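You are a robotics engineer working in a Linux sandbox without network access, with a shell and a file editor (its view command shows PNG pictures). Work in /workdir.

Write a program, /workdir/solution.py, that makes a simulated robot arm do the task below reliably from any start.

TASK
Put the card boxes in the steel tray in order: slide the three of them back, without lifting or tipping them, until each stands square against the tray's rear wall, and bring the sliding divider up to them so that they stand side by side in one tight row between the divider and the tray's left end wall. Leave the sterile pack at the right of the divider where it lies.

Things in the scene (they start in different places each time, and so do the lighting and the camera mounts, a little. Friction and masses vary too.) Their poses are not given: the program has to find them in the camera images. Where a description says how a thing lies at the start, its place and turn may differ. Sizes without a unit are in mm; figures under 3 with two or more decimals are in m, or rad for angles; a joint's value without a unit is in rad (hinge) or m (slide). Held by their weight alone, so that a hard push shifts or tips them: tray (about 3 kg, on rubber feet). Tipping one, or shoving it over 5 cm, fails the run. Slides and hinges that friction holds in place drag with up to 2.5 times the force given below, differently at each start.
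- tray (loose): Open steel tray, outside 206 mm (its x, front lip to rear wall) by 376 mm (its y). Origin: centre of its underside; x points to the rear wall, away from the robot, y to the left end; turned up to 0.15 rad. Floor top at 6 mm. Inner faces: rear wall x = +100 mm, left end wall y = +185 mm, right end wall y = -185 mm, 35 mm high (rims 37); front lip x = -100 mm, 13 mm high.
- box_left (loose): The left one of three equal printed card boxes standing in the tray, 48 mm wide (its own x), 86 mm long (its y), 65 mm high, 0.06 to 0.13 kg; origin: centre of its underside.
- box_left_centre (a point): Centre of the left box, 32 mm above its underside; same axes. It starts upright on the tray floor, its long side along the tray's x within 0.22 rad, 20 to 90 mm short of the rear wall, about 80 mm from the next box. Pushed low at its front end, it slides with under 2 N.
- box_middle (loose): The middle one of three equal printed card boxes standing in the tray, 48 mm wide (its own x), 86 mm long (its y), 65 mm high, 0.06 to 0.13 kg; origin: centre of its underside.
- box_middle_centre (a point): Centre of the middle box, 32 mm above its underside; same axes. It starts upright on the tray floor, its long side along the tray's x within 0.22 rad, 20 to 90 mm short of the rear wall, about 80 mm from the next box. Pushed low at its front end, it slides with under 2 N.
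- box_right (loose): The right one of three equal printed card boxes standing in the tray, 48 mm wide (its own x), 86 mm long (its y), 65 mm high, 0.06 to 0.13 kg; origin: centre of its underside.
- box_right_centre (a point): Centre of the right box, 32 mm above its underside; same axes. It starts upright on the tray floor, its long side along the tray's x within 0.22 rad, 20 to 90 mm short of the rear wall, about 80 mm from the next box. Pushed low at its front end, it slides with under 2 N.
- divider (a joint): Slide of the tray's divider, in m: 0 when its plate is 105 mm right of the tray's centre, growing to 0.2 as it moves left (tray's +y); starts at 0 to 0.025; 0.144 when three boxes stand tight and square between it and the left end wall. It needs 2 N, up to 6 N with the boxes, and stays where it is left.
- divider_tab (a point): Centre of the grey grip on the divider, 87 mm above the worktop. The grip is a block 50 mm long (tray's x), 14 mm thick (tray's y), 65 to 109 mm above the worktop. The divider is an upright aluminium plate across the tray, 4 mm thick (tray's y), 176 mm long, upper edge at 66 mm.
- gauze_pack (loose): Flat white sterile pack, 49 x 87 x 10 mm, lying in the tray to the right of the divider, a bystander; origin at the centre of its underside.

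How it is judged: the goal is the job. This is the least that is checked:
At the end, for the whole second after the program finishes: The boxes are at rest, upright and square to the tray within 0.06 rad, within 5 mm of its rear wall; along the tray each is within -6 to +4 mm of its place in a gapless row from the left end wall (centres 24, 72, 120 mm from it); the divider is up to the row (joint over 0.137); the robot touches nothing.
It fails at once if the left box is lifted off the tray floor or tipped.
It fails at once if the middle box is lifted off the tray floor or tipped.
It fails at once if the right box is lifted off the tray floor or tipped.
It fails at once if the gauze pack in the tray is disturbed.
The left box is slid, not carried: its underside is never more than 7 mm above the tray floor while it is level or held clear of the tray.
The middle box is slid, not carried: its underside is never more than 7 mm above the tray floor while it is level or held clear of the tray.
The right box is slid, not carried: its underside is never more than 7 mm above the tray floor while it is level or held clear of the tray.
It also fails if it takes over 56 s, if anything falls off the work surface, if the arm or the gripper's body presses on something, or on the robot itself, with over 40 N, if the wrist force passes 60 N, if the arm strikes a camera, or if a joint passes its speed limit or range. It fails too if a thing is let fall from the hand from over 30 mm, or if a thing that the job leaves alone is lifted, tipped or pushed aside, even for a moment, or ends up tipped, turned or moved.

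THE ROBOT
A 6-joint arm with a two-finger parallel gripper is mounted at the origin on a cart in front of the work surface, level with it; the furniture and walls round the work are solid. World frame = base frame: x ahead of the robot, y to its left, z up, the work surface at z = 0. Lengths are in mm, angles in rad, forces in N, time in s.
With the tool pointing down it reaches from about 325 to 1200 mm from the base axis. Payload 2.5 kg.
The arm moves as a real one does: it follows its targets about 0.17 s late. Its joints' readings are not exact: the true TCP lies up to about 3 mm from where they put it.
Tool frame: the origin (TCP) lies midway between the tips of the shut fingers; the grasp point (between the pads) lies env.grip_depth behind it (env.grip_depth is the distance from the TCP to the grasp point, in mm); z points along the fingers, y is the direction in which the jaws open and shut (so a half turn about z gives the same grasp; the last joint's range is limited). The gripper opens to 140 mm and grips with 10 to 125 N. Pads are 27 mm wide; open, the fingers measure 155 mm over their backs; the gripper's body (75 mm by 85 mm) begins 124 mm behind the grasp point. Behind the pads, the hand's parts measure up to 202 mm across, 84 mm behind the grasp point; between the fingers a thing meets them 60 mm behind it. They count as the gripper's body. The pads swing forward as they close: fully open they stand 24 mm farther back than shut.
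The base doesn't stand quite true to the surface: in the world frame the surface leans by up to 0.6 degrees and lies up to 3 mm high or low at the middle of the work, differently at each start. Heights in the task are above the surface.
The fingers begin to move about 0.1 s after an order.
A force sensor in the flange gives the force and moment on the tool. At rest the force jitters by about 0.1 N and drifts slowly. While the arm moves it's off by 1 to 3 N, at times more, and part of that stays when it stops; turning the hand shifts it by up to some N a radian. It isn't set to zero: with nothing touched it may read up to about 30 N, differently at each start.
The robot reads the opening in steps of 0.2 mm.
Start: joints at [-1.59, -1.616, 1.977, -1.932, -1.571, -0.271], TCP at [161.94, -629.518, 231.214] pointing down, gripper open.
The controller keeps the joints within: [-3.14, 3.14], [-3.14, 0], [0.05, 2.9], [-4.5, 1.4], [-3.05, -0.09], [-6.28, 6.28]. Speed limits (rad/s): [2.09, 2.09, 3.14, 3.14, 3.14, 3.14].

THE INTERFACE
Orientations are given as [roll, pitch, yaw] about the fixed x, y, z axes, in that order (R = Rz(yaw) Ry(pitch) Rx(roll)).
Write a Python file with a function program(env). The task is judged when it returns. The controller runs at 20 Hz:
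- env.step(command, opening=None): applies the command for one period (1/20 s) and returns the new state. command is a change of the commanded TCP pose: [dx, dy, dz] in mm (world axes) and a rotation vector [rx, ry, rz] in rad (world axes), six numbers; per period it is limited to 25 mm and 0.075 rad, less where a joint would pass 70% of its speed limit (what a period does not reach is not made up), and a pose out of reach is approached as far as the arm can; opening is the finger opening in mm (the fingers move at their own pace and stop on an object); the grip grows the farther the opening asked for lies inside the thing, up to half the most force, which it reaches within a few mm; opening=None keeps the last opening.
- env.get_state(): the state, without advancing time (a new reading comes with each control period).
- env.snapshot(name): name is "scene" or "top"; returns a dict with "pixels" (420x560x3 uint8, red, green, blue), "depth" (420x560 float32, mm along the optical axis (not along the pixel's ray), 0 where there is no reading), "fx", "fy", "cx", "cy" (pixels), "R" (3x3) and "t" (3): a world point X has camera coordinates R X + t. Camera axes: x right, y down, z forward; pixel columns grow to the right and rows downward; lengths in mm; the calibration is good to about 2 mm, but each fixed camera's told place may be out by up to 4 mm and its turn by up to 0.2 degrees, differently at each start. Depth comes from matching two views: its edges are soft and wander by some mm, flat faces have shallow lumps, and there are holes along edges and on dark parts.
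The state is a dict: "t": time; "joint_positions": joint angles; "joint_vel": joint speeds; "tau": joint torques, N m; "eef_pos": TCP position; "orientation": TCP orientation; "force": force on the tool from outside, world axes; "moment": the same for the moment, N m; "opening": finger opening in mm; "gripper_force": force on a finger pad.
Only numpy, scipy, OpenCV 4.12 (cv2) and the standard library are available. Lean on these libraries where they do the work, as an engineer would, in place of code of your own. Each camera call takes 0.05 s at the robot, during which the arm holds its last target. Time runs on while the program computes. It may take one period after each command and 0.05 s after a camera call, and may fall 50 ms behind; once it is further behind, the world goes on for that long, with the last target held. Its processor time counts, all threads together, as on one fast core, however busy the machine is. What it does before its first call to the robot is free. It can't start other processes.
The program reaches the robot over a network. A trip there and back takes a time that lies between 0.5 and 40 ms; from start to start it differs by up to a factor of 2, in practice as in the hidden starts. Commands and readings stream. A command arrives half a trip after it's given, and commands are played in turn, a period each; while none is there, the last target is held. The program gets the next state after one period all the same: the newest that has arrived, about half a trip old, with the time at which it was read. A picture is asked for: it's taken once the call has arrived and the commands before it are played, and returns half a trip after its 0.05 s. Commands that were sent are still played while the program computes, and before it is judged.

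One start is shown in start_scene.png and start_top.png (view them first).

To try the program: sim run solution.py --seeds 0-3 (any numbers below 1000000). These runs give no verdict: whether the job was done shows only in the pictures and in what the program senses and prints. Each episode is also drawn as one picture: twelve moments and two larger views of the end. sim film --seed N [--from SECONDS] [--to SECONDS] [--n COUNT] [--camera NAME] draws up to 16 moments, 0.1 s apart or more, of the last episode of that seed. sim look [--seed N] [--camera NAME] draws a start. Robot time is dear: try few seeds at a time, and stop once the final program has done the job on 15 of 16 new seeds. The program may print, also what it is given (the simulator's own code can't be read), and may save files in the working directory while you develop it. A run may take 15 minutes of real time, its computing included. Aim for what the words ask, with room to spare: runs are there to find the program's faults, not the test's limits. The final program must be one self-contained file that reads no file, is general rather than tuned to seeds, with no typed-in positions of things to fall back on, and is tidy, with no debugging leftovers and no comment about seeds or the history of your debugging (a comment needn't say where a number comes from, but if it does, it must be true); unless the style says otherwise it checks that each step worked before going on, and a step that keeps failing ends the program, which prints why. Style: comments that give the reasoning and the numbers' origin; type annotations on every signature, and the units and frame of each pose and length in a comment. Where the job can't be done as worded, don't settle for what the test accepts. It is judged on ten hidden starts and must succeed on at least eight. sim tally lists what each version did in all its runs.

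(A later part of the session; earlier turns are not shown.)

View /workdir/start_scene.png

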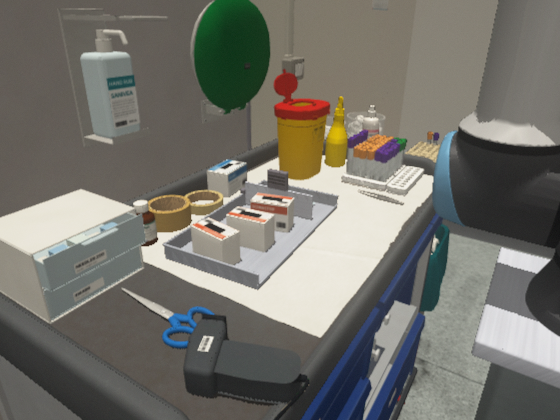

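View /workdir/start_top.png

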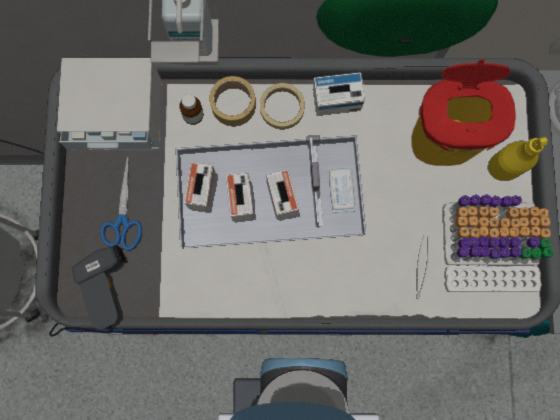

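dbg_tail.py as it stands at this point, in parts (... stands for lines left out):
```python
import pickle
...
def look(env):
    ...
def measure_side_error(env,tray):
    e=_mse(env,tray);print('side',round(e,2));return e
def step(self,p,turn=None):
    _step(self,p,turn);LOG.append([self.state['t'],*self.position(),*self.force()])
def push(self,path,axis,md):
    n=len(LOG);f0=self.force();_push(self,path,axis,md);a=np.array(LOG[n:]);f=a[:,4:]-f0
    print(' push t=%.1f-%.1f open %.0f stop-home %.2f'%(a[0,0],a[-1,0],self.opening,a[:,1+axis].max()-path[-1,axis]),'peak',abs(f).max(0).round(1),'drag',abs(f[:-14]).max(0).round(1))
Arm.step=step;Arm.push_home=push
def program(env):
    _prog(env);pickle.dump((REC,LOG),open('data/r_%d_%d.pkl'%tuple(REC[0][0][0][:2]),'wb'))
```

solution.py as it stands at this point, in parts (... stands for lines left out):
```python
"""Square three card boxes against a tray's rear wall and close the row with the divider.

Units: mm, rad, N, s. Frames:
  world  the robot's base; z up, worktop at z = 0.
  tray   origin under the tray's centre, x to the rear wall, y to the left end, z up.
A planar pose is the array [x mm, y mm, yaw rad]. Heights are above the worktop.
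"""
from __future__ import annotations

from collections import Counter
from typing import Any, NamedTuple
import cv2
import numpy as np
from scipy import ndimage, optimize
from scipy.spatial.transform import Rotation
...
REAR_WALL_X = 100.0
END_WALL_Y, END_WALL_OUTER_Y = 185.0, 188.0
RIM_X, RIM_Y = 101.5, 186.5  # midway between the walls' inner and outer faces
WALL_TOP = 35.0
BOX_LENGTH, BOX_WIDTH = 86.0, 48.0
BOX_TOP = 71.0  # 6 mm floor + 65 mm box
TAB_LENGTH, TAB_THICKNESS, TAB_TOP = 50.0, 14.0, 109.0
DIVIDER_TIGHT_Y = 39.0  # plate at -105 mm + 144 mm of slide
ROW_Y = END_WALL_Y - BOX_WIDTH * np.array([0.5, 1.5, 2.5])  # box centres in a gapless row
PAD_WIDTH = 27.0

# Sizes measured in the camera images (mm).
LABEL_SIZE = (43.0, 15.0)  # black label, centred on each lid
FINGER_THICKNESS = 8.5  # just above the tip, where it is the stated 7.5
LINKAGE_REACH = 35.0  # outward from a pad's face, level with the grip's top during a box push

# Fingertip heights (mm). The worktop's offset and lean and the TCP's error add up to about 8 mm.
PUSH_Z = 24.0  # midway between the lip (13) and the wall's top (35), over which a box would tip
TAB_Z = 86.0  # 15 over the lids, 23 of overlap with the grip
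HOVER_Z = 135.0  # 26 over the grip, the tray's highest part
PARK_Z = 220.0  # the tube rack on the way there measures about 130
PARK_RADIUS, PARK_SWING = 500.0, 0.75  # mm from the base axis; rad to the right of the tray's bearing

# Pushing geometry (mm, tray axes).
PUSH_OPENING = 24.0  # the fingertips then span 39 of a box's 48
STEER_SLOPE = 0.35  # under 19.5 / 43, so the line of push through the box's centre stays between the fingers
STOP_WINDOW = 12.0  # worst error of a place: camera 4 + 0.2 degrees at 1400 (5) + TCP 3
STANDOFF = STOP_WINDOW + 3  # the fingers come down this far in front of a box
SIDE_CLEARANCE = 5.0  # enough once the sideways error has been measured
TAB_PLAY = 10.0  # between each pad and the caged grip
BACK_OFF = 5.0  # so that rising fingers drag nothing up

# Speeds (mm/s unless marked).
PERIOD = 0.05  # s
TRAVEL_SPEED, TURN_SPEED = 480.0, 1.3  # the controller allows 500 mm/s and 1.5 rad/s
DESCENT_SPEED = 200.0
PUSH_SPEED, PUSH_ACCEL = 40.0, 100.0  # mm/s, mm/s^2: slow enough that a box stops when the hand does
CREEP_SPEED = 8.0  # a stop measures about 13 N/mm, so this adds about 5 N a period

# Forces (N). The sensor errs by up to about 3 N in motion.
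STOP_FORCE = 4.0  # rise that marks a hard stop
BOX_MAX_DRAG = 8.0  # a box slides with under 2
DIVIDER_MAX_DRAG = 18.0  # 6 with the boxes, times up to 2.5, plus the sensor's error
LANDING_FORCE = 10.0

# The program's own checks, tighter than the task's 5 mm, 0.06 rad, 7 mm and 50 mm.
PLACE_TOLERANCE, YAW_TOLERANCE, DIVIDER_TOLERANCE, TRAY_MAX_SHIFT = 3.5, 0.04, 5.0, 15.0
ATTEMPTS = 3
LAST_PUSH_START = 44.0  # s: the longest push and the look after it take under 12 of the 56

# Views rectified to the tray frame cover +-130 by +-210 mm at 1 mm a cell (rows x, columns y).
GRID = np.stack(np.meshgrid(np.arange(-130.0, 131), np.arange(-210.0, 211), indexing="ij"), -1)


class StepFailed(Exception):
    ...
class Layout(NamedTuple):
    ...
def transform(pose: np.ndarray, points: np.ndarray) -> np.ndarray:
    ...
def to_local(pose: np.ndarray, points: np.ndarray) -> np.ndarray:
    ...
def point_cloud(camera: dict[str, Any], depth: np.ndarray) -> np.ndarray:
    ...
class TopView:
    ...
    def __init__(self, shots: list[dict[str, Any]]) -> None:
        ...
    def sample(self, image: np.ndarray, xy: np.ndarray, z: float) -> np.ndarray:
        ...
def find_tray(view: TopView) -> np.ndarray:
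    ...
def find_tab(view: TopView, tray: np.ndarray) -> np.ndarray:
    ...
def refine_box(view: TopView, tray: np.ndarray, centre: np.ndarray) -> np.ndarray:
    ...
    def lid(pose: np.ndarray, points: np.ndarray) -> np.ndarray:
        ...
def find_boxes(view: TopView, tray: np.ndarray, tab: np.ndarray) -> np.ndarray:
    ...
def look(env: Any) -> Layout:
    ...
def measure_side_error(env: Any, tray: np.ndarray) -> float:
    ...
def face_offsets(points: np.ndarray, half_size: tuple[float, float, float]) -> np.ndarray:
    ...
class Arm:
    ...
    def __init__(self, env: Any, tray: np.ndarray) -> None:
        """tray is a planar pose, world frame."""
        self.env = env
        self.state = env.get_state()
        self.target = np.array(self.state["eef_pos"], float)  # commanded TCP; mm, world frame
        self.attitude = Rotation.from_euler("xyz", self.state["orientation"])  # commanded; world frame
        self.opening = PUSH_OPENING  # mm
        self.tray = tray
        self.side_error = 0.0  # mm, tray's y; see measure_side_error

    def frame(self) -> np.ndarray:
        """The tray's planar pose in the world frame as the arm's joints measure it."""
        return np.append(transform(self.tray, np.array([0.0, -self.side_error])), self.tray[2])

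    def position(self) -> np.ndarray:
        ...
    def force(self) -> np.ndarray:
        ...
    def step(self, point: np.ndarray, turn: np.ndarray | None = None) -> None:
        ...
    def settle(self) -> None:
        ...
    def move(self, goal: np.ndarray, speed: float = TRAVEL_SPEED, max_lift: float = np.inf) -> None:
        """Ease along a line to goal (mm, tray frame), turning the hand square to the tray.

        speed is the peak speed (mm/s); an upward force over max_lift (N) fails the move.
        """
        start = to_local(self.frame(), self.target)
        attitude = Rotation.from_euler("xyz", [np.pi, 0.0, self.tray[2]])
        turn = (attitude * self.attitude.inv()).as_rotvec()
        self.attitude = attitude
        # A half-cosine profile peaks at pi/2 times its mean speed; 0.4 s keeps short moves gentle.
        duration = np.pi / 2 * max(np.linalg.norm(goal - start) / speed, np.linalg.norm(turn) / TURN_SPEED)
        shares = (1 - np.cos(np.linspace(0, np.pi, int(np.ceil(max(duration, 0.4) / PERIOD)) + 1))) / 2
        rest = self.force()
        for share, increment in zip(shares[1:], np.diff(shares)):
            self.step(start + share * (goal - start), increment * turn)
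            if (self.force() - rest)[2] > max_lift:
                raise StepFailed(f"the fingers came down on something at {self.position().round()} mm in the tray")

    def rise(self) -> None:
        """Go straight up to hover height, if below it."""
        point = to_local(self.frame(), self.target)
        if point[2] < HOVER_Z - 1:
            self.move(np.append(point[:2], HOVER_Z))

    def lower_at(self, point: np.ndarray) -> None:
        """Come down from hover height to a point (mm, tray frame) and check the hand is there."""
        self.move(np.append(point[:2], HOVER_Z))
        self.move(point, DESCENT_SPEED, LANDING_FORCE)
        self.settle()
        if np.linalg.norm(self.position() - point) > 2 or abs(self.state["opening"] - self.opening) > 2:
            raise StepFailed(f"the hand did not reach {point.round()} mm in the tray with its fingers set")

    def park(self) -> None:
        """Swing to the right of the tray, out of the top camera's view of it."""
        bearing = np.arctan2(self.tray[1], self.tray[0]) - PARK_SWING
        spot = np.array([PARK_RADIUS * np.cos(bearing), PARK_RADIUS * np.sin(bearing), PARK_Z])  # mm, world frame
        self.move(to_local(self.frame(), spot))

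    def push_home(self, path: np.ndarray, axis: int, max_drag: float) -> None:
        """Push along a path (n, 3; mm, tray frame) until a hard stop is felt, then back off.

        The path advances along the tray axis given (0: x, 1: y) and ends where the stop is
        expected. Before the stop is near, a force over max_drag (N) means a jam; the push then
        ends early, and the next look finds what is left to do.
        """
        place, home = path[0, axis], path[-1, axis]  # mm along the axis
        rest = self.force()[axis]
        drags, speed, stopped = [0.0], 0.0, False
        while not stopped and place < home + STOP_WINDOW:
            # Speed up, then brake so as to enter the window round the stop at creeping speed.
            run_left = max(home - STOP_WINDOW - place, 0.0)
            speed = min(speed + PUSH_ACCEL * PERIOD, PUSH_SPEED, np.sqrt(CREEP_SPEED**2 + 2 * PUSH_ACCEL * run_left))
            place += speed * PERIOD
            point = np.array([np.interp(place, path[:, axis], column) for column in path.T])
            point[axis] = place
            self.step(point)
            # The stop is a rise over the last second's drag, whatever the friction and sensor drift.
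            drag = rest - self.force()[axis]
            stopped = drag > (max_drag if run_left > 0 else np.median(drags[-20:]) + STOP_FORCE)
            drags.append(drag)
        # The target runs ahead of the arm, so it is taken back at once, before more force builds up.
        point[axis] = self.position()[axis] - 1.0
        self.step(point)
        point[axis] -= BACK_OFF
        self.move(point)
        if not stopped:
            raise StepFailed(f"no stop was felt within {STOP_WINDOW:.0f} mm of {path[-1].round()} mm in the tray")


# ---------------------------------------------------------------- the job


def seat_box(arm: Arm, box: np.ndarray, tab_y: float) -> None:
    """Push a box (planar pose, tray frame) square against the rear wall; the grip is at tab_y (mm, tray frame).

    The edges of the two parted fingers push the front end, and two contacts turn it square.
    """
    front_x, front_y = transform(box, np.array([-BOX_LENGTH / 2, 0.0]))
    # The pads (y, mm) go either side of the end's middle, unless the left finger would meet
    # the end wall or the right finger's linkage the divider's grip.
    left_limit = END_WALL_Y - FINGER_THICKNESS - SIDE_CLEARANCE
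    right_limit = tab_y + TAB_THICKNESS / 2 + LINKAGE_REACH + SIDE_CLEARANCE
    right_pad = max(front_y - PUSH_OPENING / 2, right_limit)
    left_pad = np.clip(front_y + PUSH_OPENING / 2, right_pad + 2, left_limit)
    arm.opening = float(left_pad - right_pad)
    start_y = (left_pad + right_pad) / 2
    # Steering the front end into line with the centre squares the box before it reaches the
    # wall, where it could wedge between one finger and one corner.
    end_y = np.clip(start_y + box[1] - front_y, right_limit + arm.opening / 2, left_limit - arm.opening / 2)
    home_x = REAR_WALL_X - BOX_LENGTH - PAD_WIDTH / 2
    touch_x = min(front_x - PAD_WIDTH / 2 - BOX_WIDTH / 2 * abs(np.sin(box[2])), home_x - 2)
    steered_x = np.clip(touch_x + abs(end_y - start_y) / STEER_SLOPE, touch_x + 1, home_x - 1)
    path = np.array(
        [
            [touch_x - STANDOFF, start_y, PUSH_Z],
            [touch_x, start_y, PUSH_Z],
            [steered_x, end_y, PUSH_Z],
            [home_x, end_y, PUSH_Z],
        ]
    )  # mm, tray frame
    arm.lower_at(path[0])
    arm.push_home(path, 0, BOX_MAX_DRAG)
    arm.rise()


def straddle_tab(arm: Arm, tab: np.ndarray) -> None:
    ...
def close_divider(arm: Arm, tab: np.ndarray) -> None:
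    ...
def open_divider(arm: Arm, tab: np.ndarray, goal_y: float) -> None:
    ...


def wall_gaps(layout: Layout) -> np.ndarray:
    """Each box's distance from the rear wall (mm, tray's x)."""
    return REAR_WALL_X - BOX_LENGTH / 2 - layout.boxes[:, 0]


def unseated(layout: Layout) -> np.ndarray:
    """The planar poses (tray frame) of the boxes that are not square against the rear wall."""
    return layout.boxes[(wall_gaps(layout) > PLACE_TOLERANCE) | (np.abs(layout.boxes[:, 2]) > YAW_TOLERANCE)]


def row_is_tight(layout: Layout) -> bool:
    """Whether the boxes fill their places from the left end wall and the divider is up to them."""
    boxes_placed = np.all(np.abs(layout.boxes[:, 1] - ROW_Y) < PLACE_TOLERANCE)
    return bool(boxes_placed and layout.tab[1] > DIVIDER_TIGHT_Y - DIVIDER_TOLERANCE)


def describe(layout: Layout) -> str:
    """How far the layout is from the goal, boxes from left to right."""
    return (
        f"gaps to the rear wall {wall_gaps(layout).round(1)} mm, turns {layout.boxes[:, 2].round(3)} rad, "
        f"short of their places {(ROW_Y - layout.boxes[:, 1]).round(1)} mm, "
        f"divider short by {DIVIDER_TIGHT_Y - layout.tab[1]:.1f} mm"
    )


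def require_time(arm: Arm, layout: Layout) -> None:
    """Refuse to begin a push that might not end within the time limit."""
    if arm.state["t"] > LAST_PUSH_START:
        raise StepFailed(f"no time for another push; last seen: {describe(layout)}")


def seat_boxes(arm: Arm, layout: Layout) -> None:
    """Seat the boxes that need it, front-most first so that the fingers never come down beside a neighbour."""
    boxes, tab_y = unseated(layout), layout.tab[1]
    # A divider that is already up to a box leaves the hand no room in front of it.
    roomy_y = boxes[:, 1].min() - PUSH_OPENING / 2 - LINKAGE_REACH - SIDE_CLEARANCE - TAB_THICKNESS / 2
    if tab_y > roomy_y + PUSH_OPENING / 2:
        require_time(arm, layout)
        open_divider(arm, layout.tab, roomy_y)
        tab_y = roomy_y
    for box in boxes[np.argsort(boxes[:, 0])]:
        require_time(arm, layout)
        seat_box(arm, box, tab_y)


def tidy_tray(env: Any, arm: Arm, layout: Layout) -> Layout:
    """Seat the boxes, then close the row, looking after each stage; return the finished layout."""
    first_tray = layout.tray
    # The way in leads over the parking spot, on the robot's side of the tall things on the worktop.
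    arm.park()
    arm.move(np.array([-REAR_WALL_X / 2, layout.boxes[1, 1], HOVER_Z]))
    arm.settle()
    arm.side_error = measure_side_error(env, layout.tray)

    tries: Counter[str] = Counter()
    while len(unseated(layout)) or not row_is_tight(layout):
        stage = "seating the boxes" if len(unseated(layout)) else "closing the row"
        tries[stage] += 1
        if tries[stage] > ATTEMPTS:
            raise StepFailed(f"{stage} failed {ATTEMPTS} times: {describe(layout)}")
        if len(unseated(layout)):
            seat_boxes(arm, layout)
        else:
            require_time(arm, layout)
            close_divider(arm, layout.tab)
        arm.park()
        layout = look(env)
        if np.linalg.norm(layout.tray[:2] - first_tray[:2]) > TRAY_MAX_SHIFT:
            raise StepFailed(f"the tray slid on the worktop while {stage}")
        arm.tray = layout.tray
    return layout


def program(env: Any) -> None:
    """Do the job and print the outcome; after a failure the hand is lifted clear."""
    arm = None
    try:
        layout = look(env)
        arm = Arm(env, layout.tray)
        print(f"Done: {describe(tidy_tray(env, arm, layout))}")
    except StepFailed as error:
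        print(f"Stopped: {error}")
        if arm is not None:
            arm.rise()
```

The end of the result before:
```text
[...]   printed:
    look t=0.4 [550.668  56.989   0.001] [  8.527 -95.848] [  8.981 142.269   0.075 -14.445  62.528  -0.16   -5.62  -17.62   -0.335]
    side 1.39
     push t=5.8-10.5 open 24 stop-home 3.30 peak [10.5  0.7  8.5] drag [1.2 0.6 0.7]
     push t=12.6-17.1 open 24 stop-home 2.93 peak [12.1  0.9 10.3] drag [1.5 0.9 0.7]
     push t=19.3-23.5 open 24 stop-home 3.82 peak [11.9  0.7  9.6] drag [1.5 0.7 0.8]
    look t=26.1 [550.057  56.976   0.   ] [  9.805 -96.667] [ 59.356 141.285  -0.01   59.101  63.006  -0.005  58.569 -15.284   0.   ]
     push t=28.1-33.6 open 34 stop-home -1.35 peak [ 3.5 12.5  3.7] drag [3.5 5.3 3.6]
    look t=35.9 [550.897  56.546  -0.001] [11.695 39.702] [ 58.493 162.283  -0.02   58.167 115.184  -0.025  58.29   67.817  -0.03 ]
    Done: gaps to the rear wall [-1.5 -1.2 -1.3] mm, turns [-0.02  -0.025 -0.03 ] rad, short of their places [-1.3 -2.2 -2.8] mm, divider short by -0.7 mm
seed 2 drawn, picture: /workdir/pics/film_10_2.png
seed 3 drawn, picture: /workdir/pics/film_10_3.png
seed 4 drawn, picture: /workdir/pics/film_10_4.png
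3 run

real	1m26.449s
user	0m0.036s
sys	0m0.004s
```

```bash
cd /workdir; ls data; cat > t5.py <<'E'
import pickle,sys,glob
from solution import *
np.set_printoptions(precision=1,suppress=True,linewidth=200)
def crop(s,tray,c,k,size):
    p=np.append(transform(tray,c),40)@s['R'].T+s['t'];c=np.array([s['fx']*p[0]/p[2]+s['cx'],s['fy']*p[1]/p[2]+s['cy']])
    return cv2.warpAffine(s['pixels'][...,::-1].copy(),np.array([[k,0,size[0]/2-k*c[0]],[0,k,size[1]/2-k*c[1]]]),size,flags=cv2.INTER_CUBIC)
rows=[]
for f in sys.argv[1:]:
    REC,LOG=pickle.load(open(f,'rb'));(tray,b,t),top,sc=REC[2]
    v=TopView([top]);G=np.stack(np.meshgrid(np.arange(125,-105,-.4),np.arange(210,0,-.4),indexing='ij'),-1)
    o=np.clip(v.sample(v.colour,transform(tray,G),71)[...,::-1],0,255).astype(np.uint8).copy()
    for y in(185,137,89,41): o[::4,int((210-y)/.4)]=(0,255,0)
    for x in(100,14): o[int((125-x)/.4),::4]=(0,255,0)
    rows.append(np.hstack([o,crop(sc,tray,[30,110],7,(900,len(o)))]))
    a=np.array(LOG);a=a[(abs(a[:,3]-86)<1)&(a[:,0]<35)&(a[:,0]>24)];a[:,4:]-=a[3,4:]
    if '484' in f: print(a[:-25:5]);print(a[-25:])
cv2.imwrite('v1.png',np.vstack(rows))
E
python3 t5.py data/r_*
```

View /workdir/v1.png

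```text
exp.pkl
r_484_48.pkl
r_550_56.pkl
r_570_-10.pkl
s0.pkl
s1.pkl
s2.pkl
s3.pkl
s4.pkl
s5.pkl
[[ 24.7   7.  -89.4  86.4  -0.2  -0.   -0.1]
 [ 25.    7.1 -87.7  86.    0.2   0.1  -0.1]
 [ 25.2   7.1 -80.7  86.    0.4  -0.2  -0.5]
 [ 25.5   7.1 -71.2  86.    0.3  -4.1  -0.7]
 [ 25.7   7.1 -61.2  86.1  -0.4  -3.9  -0.3]
 [ 26.    7.1 -51.2  86.1  -0.1  -4.1  -0.8]
 [ 26.2   7.1 -41.3  86.1  -0.4  -4.1   0.2]
 [ 26.5   7.2 -31.3  86.1  -0.4  -3.8   0.9]
 [ 26.7   7.2 -21.3  86.1  -0.8  -5.2   0.9]
 [ 27.    7.2 -11.3  86.2  -0.7  -4.9   1.5]
 [ 27.2   7.2  -1.4  86.2  -1.   -5.4   2.1]
 [ 27.5   7.3   8.6  86.2  -1.2  -5.2   2.2]
 [ 27.7   7.3  18.6  86.2  -0.7  -6.    3.3]
 [ 28.    7.3  28.5  86.2  -1.   -5.9   3.1]
 [ 28.2   7.3  35.5  86.3  -1.   -6.2   3.2]
 [ 28.5   7.3  38.2  86.3  -1.1  -5.7   3.6]
 [ 28.7   7.3  40.3  86.3  -1.2  -5.7   3.7]
 [ 29.    7.3  42.3  86.3  -1.2  -6.    3.7]
 [ 29.2   7.3  44.3  86.3  -1.2  -5.7   3.6]]
[[ 29.4   7.3  45.9  86.3  -1.2  -5.7   4. ]
 [ 29.5   7.3  46.3  86.3  -1.2  -5.8   3.9]
 [ 29.5   7.3  46.7  86.3  -1.   -5.8   3.8]
 [ 29.6   7.3  47.1  86.3  -1.2  -7.1   4.1]
 [ 29.6   7.3  47.3  86.3  -1.2  -9.8   3.8]
 [ 29.7   7.4  47.6  86.3  -1.2 -11.9   3.8]
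 [ 29.7   7.4  47.3  86.3  -0.9  -9.3   3.2]
 [ 29.8   7.3  47.1  86.3  -0.2  -3.7   2.8]
 [ 29.8   7.3  46.8  86.2   0.1  -0.   -0. ]
 [ 29.9   7.1  46.3  86.1   0.2   0.    0.1]
 [ 29.9   7.1  45.6  86.    0.8  -0.3   0.1]
 [ 30.    7.1  44.8  86.    0.1   0.1   0.1]
 [ 30.    7.   44.   86.    0.2   0.3   0.3]
 [ 30.1   7.   43.2  86.    0.2   0.1  -0. ]
 [ 30.1   7.   42.6  86.    0.2  -0.2   0.1]
 [ 30.2   7.   42.1  86.3   0.3  -0.1  -0.4]
 [ 34.6   7.9  36.2  86.4   0.2  -0.   -0.3]
 [ 34.6   8.   36.1  86.2   0.2  -0.1  -0.2]
 [ 34.7   8.   36.   86.1   0.2  -0.1  -0.1]
 [ 34.7   8.   35.9  86.1   0.3   0.1  -0.2]
 [ 34.8   8.   35.6  86.    0.2   0.3  -0.1]
 [ 34.8   8.   35.2  86.    0.4   0.2   0.1]
 [ 34.9   8.   34.5  86.    0.4   0.5   0.1]
 [ 34.9   8.   33.8  86.    0.5   0.2   0. ]
 [ 35.    8.   32.8  86.    0.3   0.2  -0.4]]
```

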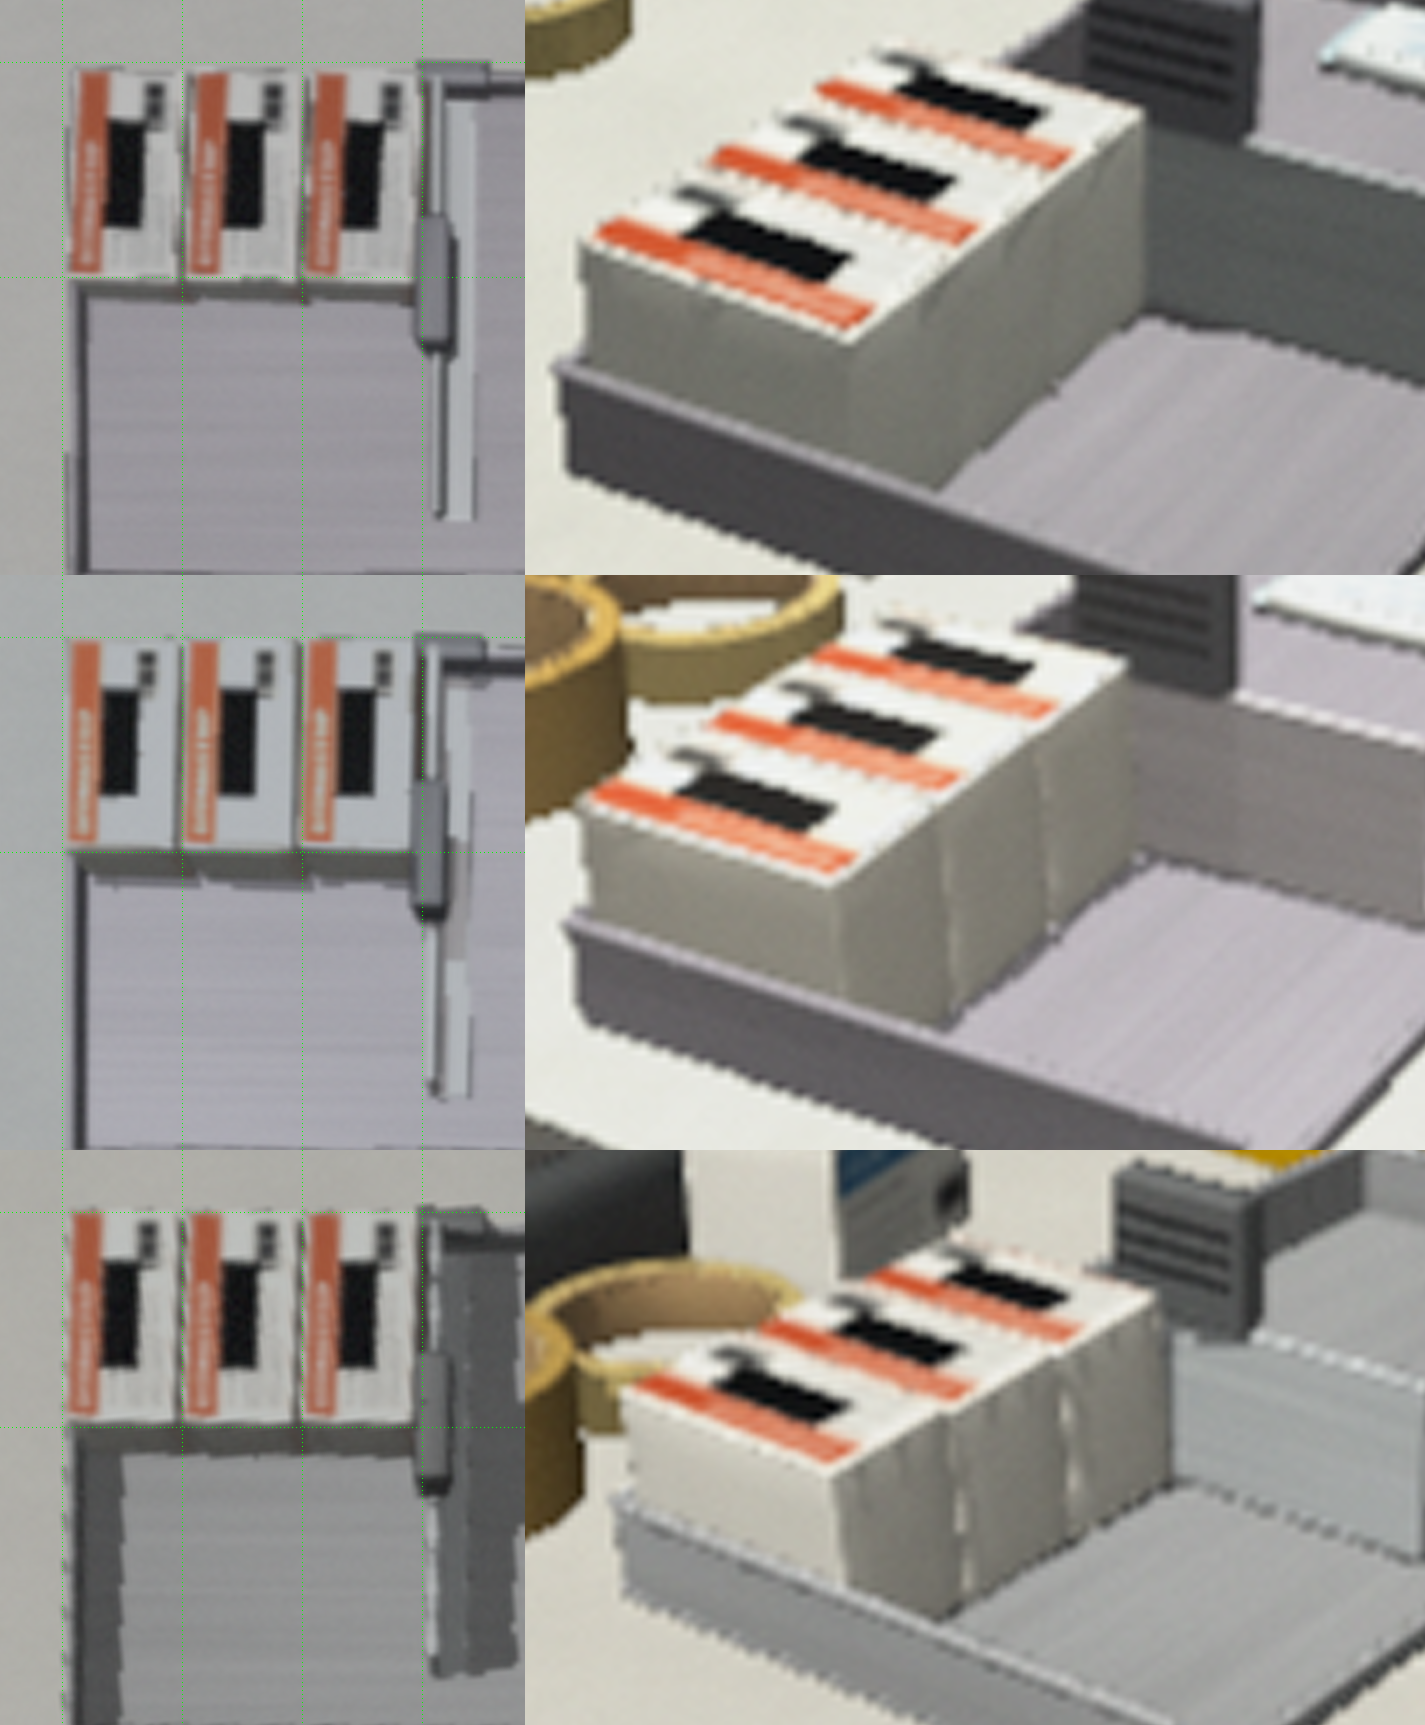

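```bash
cd /workdir; cat > t6.py <<'E'
import pickle,glob
from solution import *
np.set_printoptions(precision=1,suppress=True,linewidth=200)
for i in(0,1,2):
    d=pickle.load(open(f'data/s{i}.pkl','rb'));s=d['scene'][0];W=point_cloud(s,s['depth'])[s['depth']>0];W=W[W[:,0]>550]
    for z in range(200,520,60): print(i,z,[int(np.sort(np.r_[W[(abs(W[:,2]-z)<30)&(abs(W[:,1]-y)<15),0],999,999,999])[2]) for y in range(-90,300,30)])
tray,log,sh=pickle.load(open('data/exp.pkl','rb'));s=sh['wall'][0]
Q=to_local(tray,point_cloud(s,s['depth'])[s['depth']>0])-[-2.2,145.1,22.5];Q=Q[(abs(Q[:,0])<110)&(abs(Q[:,1])<110)]
for z in range(200,480,30):
    q=Q[abs(Q[:,2]-z)<15]
    if len(q):print(z,np.percentile(q[:,:2],99,axis=0))
G=np.stack(np.meshgrid(np.arange(94,106.1,.25),np.arange(-170,171,2.),indexing='ij'),-1)
for f in glob.glob('data/r_*'):
    for (tray,b,t),top,sc in pickle.load(open(f,'rb'))[0]:
        v=TopView([top]);c=v.sample(v.colour,transform(tray,G),35).mean(-1);g=np.gradient(c,axis=0)
        x=np.median(G[g.argmax(0),0,0]);x2=G[g[:,:90].mean(1).argmax(),0,0];print(f,x,x2,x2-43-b[:,0])
E
python3 t6.py
```

```text
0 200 [812, 892, 891, 891, 892, 883, 869, 833, 796, 795, 798, 799, 893]
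0 260 [799, 803, 817, 893, 892, 893, 878, 846, 813, 806, 805, 810, 893]
0 320 [798, 800, 811, 893, 893, 892, 879, 850, 814, 806, 805, 810, 892]
0 380 [797, 802, 815, 891, 892, 893, 882, 857, 818, 781, 785, 814, 893]
0 440 [804, 816, 886, 858, 852, 865, 774, 744, 716, 710, 711, 713, 893]
0 500 [999, 999, 999, 999, 999, 999, 999, 999, 999, 999, 999, 999, 999]
1 200 [814, 830, 899, 900, 899, 890, 877, 860, 804, 803, 805, 803, 899]
1 260 [804, 809, 820, 899, 901, 900, 888, 866, 826, 812, 813, 814, 900]
1 320 [805, 807, 818, 900, 900, 900, 886, 864, 825, 813, 814, 815, 899]
1 380 [805, 808, 820, 887, 899, 877, 892, 866, 843, 794, 789, 824, 901]
1 440 [813, 825, 895, 879, 884, 876, 865, 857, 726, 719, 718, 721, 900]
1 500 [999, 999, 999, 999, 999, 999, 999, 999, 999, 999, 999, 999, 999]
2 200 [808, 823, 891, 892, 893, 891, 871, 851, 798, 797, 795, 796, 891]
2 260 [798, 801, 812, 889, 891, 893, 888, 862, 819, 805, 804, 805, 891]
2 320 [795, 796, 806, 891, 892, 891, 884, 871, 821, 804, 804, 806, 892]
2 380 [795, 796, 809, 875, 886, 888, 875, 861, 830, 789, 782, 810, 890]
2 440 [801, 811, 889, 877, 867, 871, 855, 823, 720, 716, 712, 713, 891]
2 500 [999, 999, 999, 999, 999, 999, 999, 999, 999, 999, 999, 999, 999]
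200 [69.7 41.6]
230 [35.5 41.5]
260 [34.7 48.6]
290 [29.  48.1]
320 [24.5 48.9]
350 [41.1 47.8]
380 [26.3 47.9]
410 [47.1 47.5]
data/r_484_48.pkl 100.5 100.25 [81.3 50.7 42. ]
data/r_484_48.pkl 100.5 100.25 [1.7 2.2 1.3]
data/r_484_48.pkl 99.75 99.5 [0.8 1.1 1.7]
data/r_570_-10.pkl 102.0 101.0 [52.3 50.1 62.2]
data/r_570_-10.pkl 102.25 101.5 [-1.7 -0.5  0.2]
data/r_570_-10.pkl 101.5 101.0 [-1.6 -1.1 -1.4]
data/r_550_56.pkl 101.25 100.75 [48.8 72.2 63.4]
data/r_550_56.pkl 101.75 101.0 [-1.4 -1.1 -0.6]
data/r_550_56.pkl 101.0 100.75 [-0.7 -0.4 -0.5]
```

```bash
cd /workdir; python3 - <<'E'
s=open('solution.py').read()
def rep(a,b):
    global s
    assert s.count(a)==1,a
    s=s.replace(a,b)
def block(a,b,new):
    global s
    i=s.index(a);j=s.index(b,i);s=s[:i]+new+s[j:]
rep('''
Units: mm, rad''','''
  1. Push each box back, low on its front end, until the rear wall is felt.
  2. Push the right box, low on its side, until the row is felt against the left end wall.
  3. Slide the divider up until it touches the row.
The divider does not do the sweeping: its grip overhangs the plate by 5 mm and meets only the
top front corner of the right box, which skews a loose row and could tip it.

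Units: mm, rad''')
rep('''        self.tray = tray
        self.side_error = 0.0  # mm, tray's y; see measure_side_error
''','''        self.lean = 0.0  # rad about the tray's x; positive puts the fingertips left of the wrist
        self.tray = tray
        self.error = np.zeros(2)  # true TCP minus where top camera and joints put it; mm, tray's x and y
''')
rep("np.array([0.0, -self.side_error])","-self.error")
rep("[np.pi, 0.0, self.tray[2]]","[np.pi + self.lean, 0.0, self.tray[2]]")
rep("turning the hand square to the tray.","turning the hand to the tray's yaw and the set lean.")
block("    def lower_at","        self.move(np.append(point[:2], HOVER_Z))\n        self.move(point, D",'''    def lower_at(self, point: np.ndarray, opening: float, lean: float = 0.0) -> None:
        """Come down from hover height to a point (mm, tray frame), with an opening (mm) and a lean (rad)."""
        self.opening, self.lean = opening, lean
''')
block("    def push_home","# ---------------------------------------------------------------- the job",'''    def push_home(self, path: np.ndarray, axis: int, window: float, max_drag: float) -> float:
        """Push along a path (n, 3; mm, tray frame) until a hard stop is felt, then back off and rise.

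        The path advances along the tray axis given (0: x, 1: y), and the stop is expected within
        window (mm) of its end. Before that, a force over max_drag (N) is a jam and ends the push.
        Returns how far past the path's end the hand stopped (mm along the axis; negative if short).
        """
        place, home = path[0, axis], path[-1, axis]  # mm along the axis
        rest = self.force()[axis]
        drags, speed, stopped = [0.0], 0.0, False
        while not stopped and place < home + WIDE_WINDOW:
            # Speed up, then brake so as to enter the window at creeping speed.
            run_left = max(home - window - place, 0.0)
            speed = min(speed + PUSH_ACCEL * PERIOD, PUSH_SPEED, np.sqrt(CREEP_SPEED**2 + 2 * PUSH_ACCEL * run_left))
            place += speed * PERIOD
            point = np.array([np.interp(place, path[:, axis], column) for column in path.T])
            point[axis] = place
            self.step(point)
            # The stop is a rise over the last second's drag, whatever the friction and sensor drift.
            drag = rest - self.force()[axis]
            stopped = drag > (max_drag if run_left > 0 else np.median(drags[-20:]) + STOP_FORCE)
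            drags.append(drag)
        # The target runs ahead of the arm, so it is taken back at once, before more force builds up.
        reached = self.position()[axis]
        point[axis] = reached - 1.0
        self.step(point)
        point[axis] = reached - BACK_OFF
        self.move(point)
        self.rise()
        if not stopped:
            raise StepFailed(f"no stop was felt within {WIDE_WINDOW:.0f} mm of {path[-1].round()} mm in the tray")
        return float(reached - home)


''')
block("def seat_box(","    front_x, front_y",'''def seat_box(arm: Arm, box: np.ndarray, tab_y: float, window: float) -> float:
    """Push a box (planar pose, tray frame) square against the rear wall; the grip is at tab_y (mm, tray frame).

    The edges of the two parted fingers push the front end, and two contacts turn it square.
    window and the result (mm, tray's x) are those of Arm.push_home.
    """
''')
rep("arm.opening = float(left_pad - right_pad)","opening = float(left_pad - right_pad)")
block("    # Steering the front end","    steered_x =",'''    home_x = SEATED_X - BOX_LENGTH / 2 - PAD_WIDTH / 2
    touch_x = min(front_x - PAD_WIDTH / 2 - BOX_WIDTH / 2 * abs(np.sin(box[2])), home_x - 2)
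    # Steering the front end into line with the centre squares the box before it reaches the
    # wall, where it could wedge between one finger and one corner. A box close to the divider
    # is steered on to the left, as far as its run allows, to make room for the side push.
    goal_y = max(box[1], min(tab_y + SIDE_PUSH_ROOM, front_y + STEER_SLOPE * (home_x - touch_x)))
    end_y = np.clip(start_y + goal_y - front_y, right_limit + opening / 2, left_limit - opening / 2)
''')
block("    arm.lower_at(path[0])\n    arm.push_home(path, 0","def unseated",'''    arm.lower_at(path[0], opening)
    return arm.push_home(path, 0, window, BOX_MAX_DRAG)


def gather_row(arm: Arm, box_y: float, tab_y: float) -> float:
    """Push the right box (centre at box_y) left, and the others with it; the divider is at tab_y.

    Returns the y at which the row's right side stopped. All are mm in the tray frame.
    """
    # The shut fingers come down in the middle of the gap between the box and the plate.
    nearest_y = box_y - BOX_WIDTH / 2 - FINGER_THICKNESS
    farthest_y = tab_y + PLATE_THICKNESS / 2 + LEANING_REACH
    start = np.array([SEATED_X, (nearest_y + farthest_y) / 2, PUSH_Z])
    home = np.array([SEATED_X, ROW_END_Y - FINGER_THICKNESS, PUSH_Z])
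    arm.lower_at(start, NEARLY_SHUT, SIDE_PUSH_LEAN)
    return ROW_END_Y + arm.push_home(np.array([start, home]), 1, NARROW_WINDOW, ROW_MAX_DRAG)


def close_divider(arm: Arm, tab: np.ndarray, row_end_y: float) -> None:
    """Slide the divider (grip at [x, y]) up to the row's right side at row_end_y (mm, tray frame)."""
    start = np.append(tab, TAB_Z)
    home = np.array([tab[0], row_end_y - TAB_THICKNESS / 2 + TAB_PLAY, TAB_Z])
    arm.lower_at(start, TAB_OPENING)
    arm.push_home(np.array([start, home]), 1, NARROW_WINDOW, DIVIDER_MAX_DRAG)


def make_room(arm: Arm, tab: np.ndarray, box_y: float, first_tab_y: float) -> np.ndarray:
    """Draw the divider back if it is in the way of a repeated push on the box at box_y; return the grip's [x, y].

    It never goes right of first_tab_y, where it began, so it stays off the gauze pack.
    All are mm in the tray frame.
    """
    goal_y = max(box_y - SIDE_PUSH_ROOM, first_tab_y + SIDE_CLEARANCE)
    if tab[1] < goal_y + SIDE_CLEARANCE:
        return tab
    arm.lower_at(np.append(tab, TAB_Z), TAB_OPENING)
    arm.move(np.array([tab[0], goal_y - TAB_PLAY, TAB_Z]), PUSH_SPEED)
    arm.move(np.array([tab[0], goal_y, TAB_Z]))
    arm.rise()
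    return np.array([tab[0], goal_y])


def wall_gaps(layout: Layout) -> np.ndarray:
    """Each box's distance from the rear wall (mm, tray's x)."""
    return SEATED_X - layout.boxes[:, 0]


def divider_gap(layout: Layout) -> float:
    """The distance from the divider's grip to the right box (mm, tray's y)."""
    return float(layout.boxes[2, 1] - layout.tab[1] - (BOX_WIDTH + TAB_THICKNESS) / 2)


''')
block("    boxes_placed =","def describe",'''    return bool(np.all(ROW_Y - layout.boxes[:, 1] < ROW_TOLERANCE) and divider_gap(layout) < GAP_TOLERANCE)


''')
rep("> PLACE_TOLERANCE","> GAP_TOLERANCE")
rep('divider short by {DIVIDER_TIGHT_Y - layout.tab[1]:.1f} mm',"gap to the divider's grip {divider_gap(layout):.1f} mm")
block("def require_time","def program",'''def require_time(arm: Arm, layout: Layout) -> None:
    """Refuse to begin a push that might not end within the time limit."""
    if arm.state["t"] > LAST_PUSH_START:
        raise StepFailed(f"no time for another push; last seen: {describe(layout)}")


def seat_boxes(arm: Arm, layout: Layout, first_tab_y: float) -> None:
    """Seat the boxes that need it; first_tab_y (mm, tray frame) is where the divider began."""
    boxes = unseated(layout)
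    tab = make_room(arm, layout.tab, boxes[:, 1].min(), first_tab_y)
    overruns: list[float] = []  # mm, tray's x
    # Front-most first, so that the fingers never come down beside a neighbour.
    for box in boxes[np.argsort(boxes[:, 0])]:
        require_time(arm, layout)
        # Once the wall has been felt, the creeping can begin closer to it.
        window = min(NARROW_WINDOW - max(overruns), WIDE_WINDOW) if overruns else WIDE_WINDOW
        overruns.append(seat_box(arm, box, tab[1], window))
    # A jam can only stop a push short, so the farthest stop is the wall.
    if max(overruns) > -WIDE_WINDOW:
        arm.error[0] -= max(overruns)


def close_row(arm: Arm, layout: Layout, first_tab_y: float) -> None:
    """Gather the boxes and bring the divider up; first_tab_y (mm, tray frame) is where the divider began."""
    box_y = layout.boxes[2, 1]
    tab = make_room(arm, layout.tab, box_y, first_tab_y)
    require_time(arm, layout)
    row_end_y = gather_row(arm, box_y, tab[1])
    # A row that stopped short has jammed: the divider then waits until after another look.
    if row_end_y > ROW_END_Y - NARROW_WINDOW:
        require_time(arm, layout)
        close_divider(arm, tab, row_end_y)


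def tidy_tray(env: Any, arm: Arm, first: Layout) -> Layout:
    """Seat the boxes, then close the row, looking after each stage; return the finished layout."""
    # The way in leads over the parking spot, on the robot's side of the tall things on the worktop.
    arm.park()
    arm.move(np.array([-REAR_WALL_X / 2, first.boxes[1, 1], HOVER_Z]))  # mm, tray frame
    arm.settle()
    arm.error[1] = measure_side_error(env, first.tray)

    layout = first
    tries: Counter[str] = Counter()
    while len(unseated(layout)) or not row_is_tight(layout):
        name, stage = ("seating the boxes", seat_boxes) if len(unseated(layout)) else ("closing the row", close_row)
        tries[name] += 1
        if tries[name] > ATTEMPTS:
            raise StepFailed(f"{name} failed {ATTEMPTS} times: {describe(layout)}")
        require_time(arm, layout)
        stage(arm, layout, first.tab[1])
        arm.park()
        layout = look(env)
        if np.linalg.norm(layout.tray[:2] - first.tray[:2]) > TRAY_MAX_SHIFT:
            raise StepFailed(f"the tray slid on the worktop while {name}")
        arm.tray = layout.tray
    return layout


''')
rep("DIVIDER_TIGHT_Y = 39.0  # plate at -105 mm + 144 mm of slide\n","PLATE_THICKNESS = 4.0\nSEATED_X = REAR_WALL_X - BOX_LENGTH / 2  # centre of a box against the rear wall\n")
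rep("PAD_WIDTH = 27.0\n","ROW_END_Y = END_WALL_Y - 3 * BOX_WIDTH  # that row's right side\nPAD_WIDTH = 27.0\n")
block("STOP_WINDOW =","BACK_OFF =",'''WIDE_WINDOW = 12.0  # error of a place seen from above: camera 4 + 0.2 degrees at 1400 (5) + TCP 3
NARROW_WINDOW = 6.0  # for a place already felt, or measured against the fingers
STANDOFF = WIDE_WINDOW + 3  # the fingers come down this far in front of a box
SIDE_CLEARANCE = 5.0  # enough once the sideways error has been measured
NEARLY_SHUT = 1.0  # an opening at which the pads do not press on each other
SIDE_PUSH_LEAN = 0.2  # rad; a finger's back tapers by a measured 0.14, so only its tip touches
LEANING_REACH = 23.0  # to the right of the TCP at the plate's top, 42 up: 8.5 + 42 * (0.14 + 0.2)
SIDE_PUSH_ROOM = 72.0  # box centre to plate centre: 24 + 8.5 + 23 + 2, and 7 to spare on each side
TAB_PLAY = 10.0  # between each pad and the grip: caged, not clamped, it cannot lift or twist the tray
TAB_OPENING = TAB_THICKNESS + 2 * TAB_PLAY
''')
rep("right_pad + 2,","right_pad + NEARLY_SHUT,")
rep("40.0, 100.0  #","50.0, 100.0  #")
rep("CREEP_SPEED = 8.0  # a stop measures about 13 N/mm, so this adds about 5 N a period","CREEP_SPEED = 6.0  # a stop measures about 13 N/mm, so this adds about 4 N a period")
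rep("STOP_FORCE = 4.0","STOP_FORCE = 3.5")
rep("DIVIDER_MAX_DRAG = 18.0  # 6 with the boxes, times up to 2.5, plus the sensor's error","ROW_MAX_DRAG = 12.0  # three of them with under 6\nDIVIDER_MAX_DRAG = 12.0  # 2, times up to 2.5")
block("# The program's own checks","ATTEMPTS",'''# The program's own checks, each inside the task's limit.
GAP_TOLERANCE, ROW_TOLERANCE, TRAY_MAX_SHIFT = 4.0, 3.0, 15.0  # mm
YAW_TOLERANCE = 0.04  # rad
''')
rep("LAST_PUSH_START = 44.0  # s: the longest push and the look after it take under 12 of the 56","LAST_PUSH_START = 45.5  # s: the longest push and the look after it take about 10 of the 56")
open('solution.py','w').write(s)
d=open('dbg_tail.py').read()
d=d.replace("axis,md):","axis,w,md):").replace("_push(self,path,axis,md)","r=_push(self,path,axis,w,md)").replace("f[:-14]","f[:-23]").replace("Arm.step=step;","    return r\nArm.step=step;")
d=d.replace("def program(env):","""_low=Arm.lower_at
def low(self,p,*a):
    n=len(LOG);_low(self,p,*a);f=np.array(LOG[n:]);f=f[f[:,3]<125,4:];m=abs(f-f[0]).max(0)
    if m.max()>3: print(' LANDING',p,m)
Arm.lower_at=low
def program(env):""")
open('dbg_tail.py','w').write(d)
E
rm data/r_*; cat solution.py dbg_tail.py > dbg.py; sim run dbg.py --seeds 2-4; python3 t5.py data/r_* >/dev/null
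```

View /workdir/v1.png

```text
seed 2: ran (38.33 s, 0.55 s of it while the program computed)
  peaks (forces smoothed over 0.04 s; joint_speed as a share of its limit): {'wrist_N': 10.29, 'joint_speed': 0.47}
  printed:
    look t=0.4 [570.16  -10.664  -0.115] [  9.119 -82.922] [  5.667 144.568  -0.205   7.948  62.313  -0.045  -4.245 -16.755   0.07 ]
    side 2.69
     push t=5.8-9.7 open 24 stop-home -4.54 peak [7.4 0.7 5. ] drag [1.9 0.7 1.2]
     push t=11.6-15.4 open 24 stop-home -2.90 peak [9.6 1.1 7.3] drag [1.4 0.8 1. ]
     LANDING [-64.588  64.247  24.   ] [1.026 0.636 4.07 ]
     push t=17.1-20.4 open 24 stop-home -3.79 peak [9.6 0.7 6.6] drag [2.2 0.5 1.4]
    look t=22.5 [569.398 -10.494  -0.114] [ 10.073 -82.532] [ 60.384 145.1     0.005  59.391  62.166   0.     58.302 -10.566   0.005]
     push t=25.1-29.4 open 1 stop-home 2.16 peak [ 1.2 10.   4.5] drag [0.8 4.  3. ]
     push t=30.6-35.0 open 34 stop-home -2.15 peak [1.9 7.6 1.9] drag [1.9 2.9 1.9]
    look t=36.9 [569.045 -10.23   -0.107] [10.775 33.787] [ 61.767 158.578  -0.005  60.54  111.292   0.     59.854  63.686  -0.005]
    Done: gaps to the rear wall [-4.8 -3.5 -2.9] mm, turns [-0.005  0.    -0.005] rad, short of their places [2.4 1.7 1.3] mm, gap to the divider's grip -1.1 mm
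seed 3: ran (38.96 s, 0.68 s of it while the program computed)
  peaks (forces smoothed over 0.04 s; joint_speed as a share of its limit): {'wrist_N': 10.64, 'joint_speed': 0.49}
  printed:
    look t=0.6 [484.338  48.729  -0.003] [  6.91  -90.055] [-24.028 142.679   0.06    6.522  63.362  -0.025  15.25  -11.807  -0.18 ]
    side -1.8
     push t=5.9-10.7 open 24 stop-home -1.85 peak [8.3 0.9 5.7] drag [1.8 0.9 1.1]
     push t=12.3-15.8 open 24 stop-home -2.30 peak [8.9 0.6 5.6] drag [2.  0.5 1.3]
     push t=17.4-20.7 open 24 stop-home -2.61 peak [9.7 1.1 6.7] drag [1.4 1.  0.9]
    look t=22.5 [484.514  48.825  -0.005] [  7.604 -91.478] [ 55.469 142.9     0.01   54.949  64.636   0.015  55.881 -10.853  -0.01 ]
     push t=25.0-29.7 open 1 stop-home 4.04 peak [ 2.4 10.8  3.6] drag [0.9 4.4 2. ]
     LANDING [  7.604 -91.478  86.   ] [0.762 1.593 3.458]
     push t=30.9-35.7 open 34 stop-home -1.56 peak [ 1.2 10.9  2.7] drag [1.2 6.3 2.7]
    look t=37.5 [485.275  49.676  -0.006] [ 7.42  35.567] [ 54.737 160.08    0.005  54.857 112.581   0.005  54.95   65.509   0.005]
    Done: gaps to the rear wall [2.3 2.1 2. ] mm, turns [0.005 0.005 0.005] rad, short of their places [ 0.9  0.4 -0.5] mm, gap to the divider's grip -1.1 mm
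seed 4: ran (41.38 s, 0.67 s of it while the program computed)
  peaks (forces smoothed over 0.04 s; joint_speed as a share of its limit): {'wrist_N': 10.19, 'joint_speed': 0.48}
  printed:
    look t=0.4 [550.668  56.989   0.001] [  8.527 -95.848] [  8.981 142.269   0.075 -14.445  62.528  -0.16   -5.62  -17.62   -0.335]
    side 1.74
     push t=5.8-11.2 open 24 stop-home 3.26 peak [9.3 1.1 7.3] drag [1.3 0.8 0.8]
     LANDING [-82.62   -3.483  24.   ] [0.719 0.693 3.358]
     push t=12.9-16.8 open 24 stop-home 2.86 peak [9.2 1.4 7.4] drag [1.5 1.1 0.6]
     LANDING [-64.197 139.047  24.   ] [1.684 0.817 4.665]
     push t=18.6-22.3 open 24 stop-home 3.76 peak [9.6 1.  7.3] drag [1.4 0.6 0.8]
    look t=24.6 [549.83   57.194   0.002] [  9.938 -95.883] [ 59.68  140.717  -0.01   59.386  62.999  -0.01   58.569 -15.399   0.   ]
     push t=27.3-31.8 open 1 stop-home 2.81 peak [2.3 8.5 3.7] drag [0.9 2.3 1.9]
     push t=33.0-37.9 open 34 stop-home -1.24 peak [2.7 8.9 2.6] drag [2.7 3.4 2.6]
    look t=40.0 [550.756  57.018   0.   ] [10.865 37.167] [ 58.82  160.083   0.     57.651 113.021   0.     57.546  65.529  -0.01 ]
    Done: gaps to the rear wall [-1.8 -0.7 -0.5] mm, turns [ 0.    0.   -0.01] rad, short of their places [ 0.9 -0.  -0.5] mm, gap to the divider's grip -2.6 mm
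seed 2 drawn, picture: /workdir/pics/film_13_2.png
seed 3 drawn, picture: /workdir/pics/film_13_3.png
seed 4 drawn, picture: /workdir/pics/film_13_4.png
3 run
```

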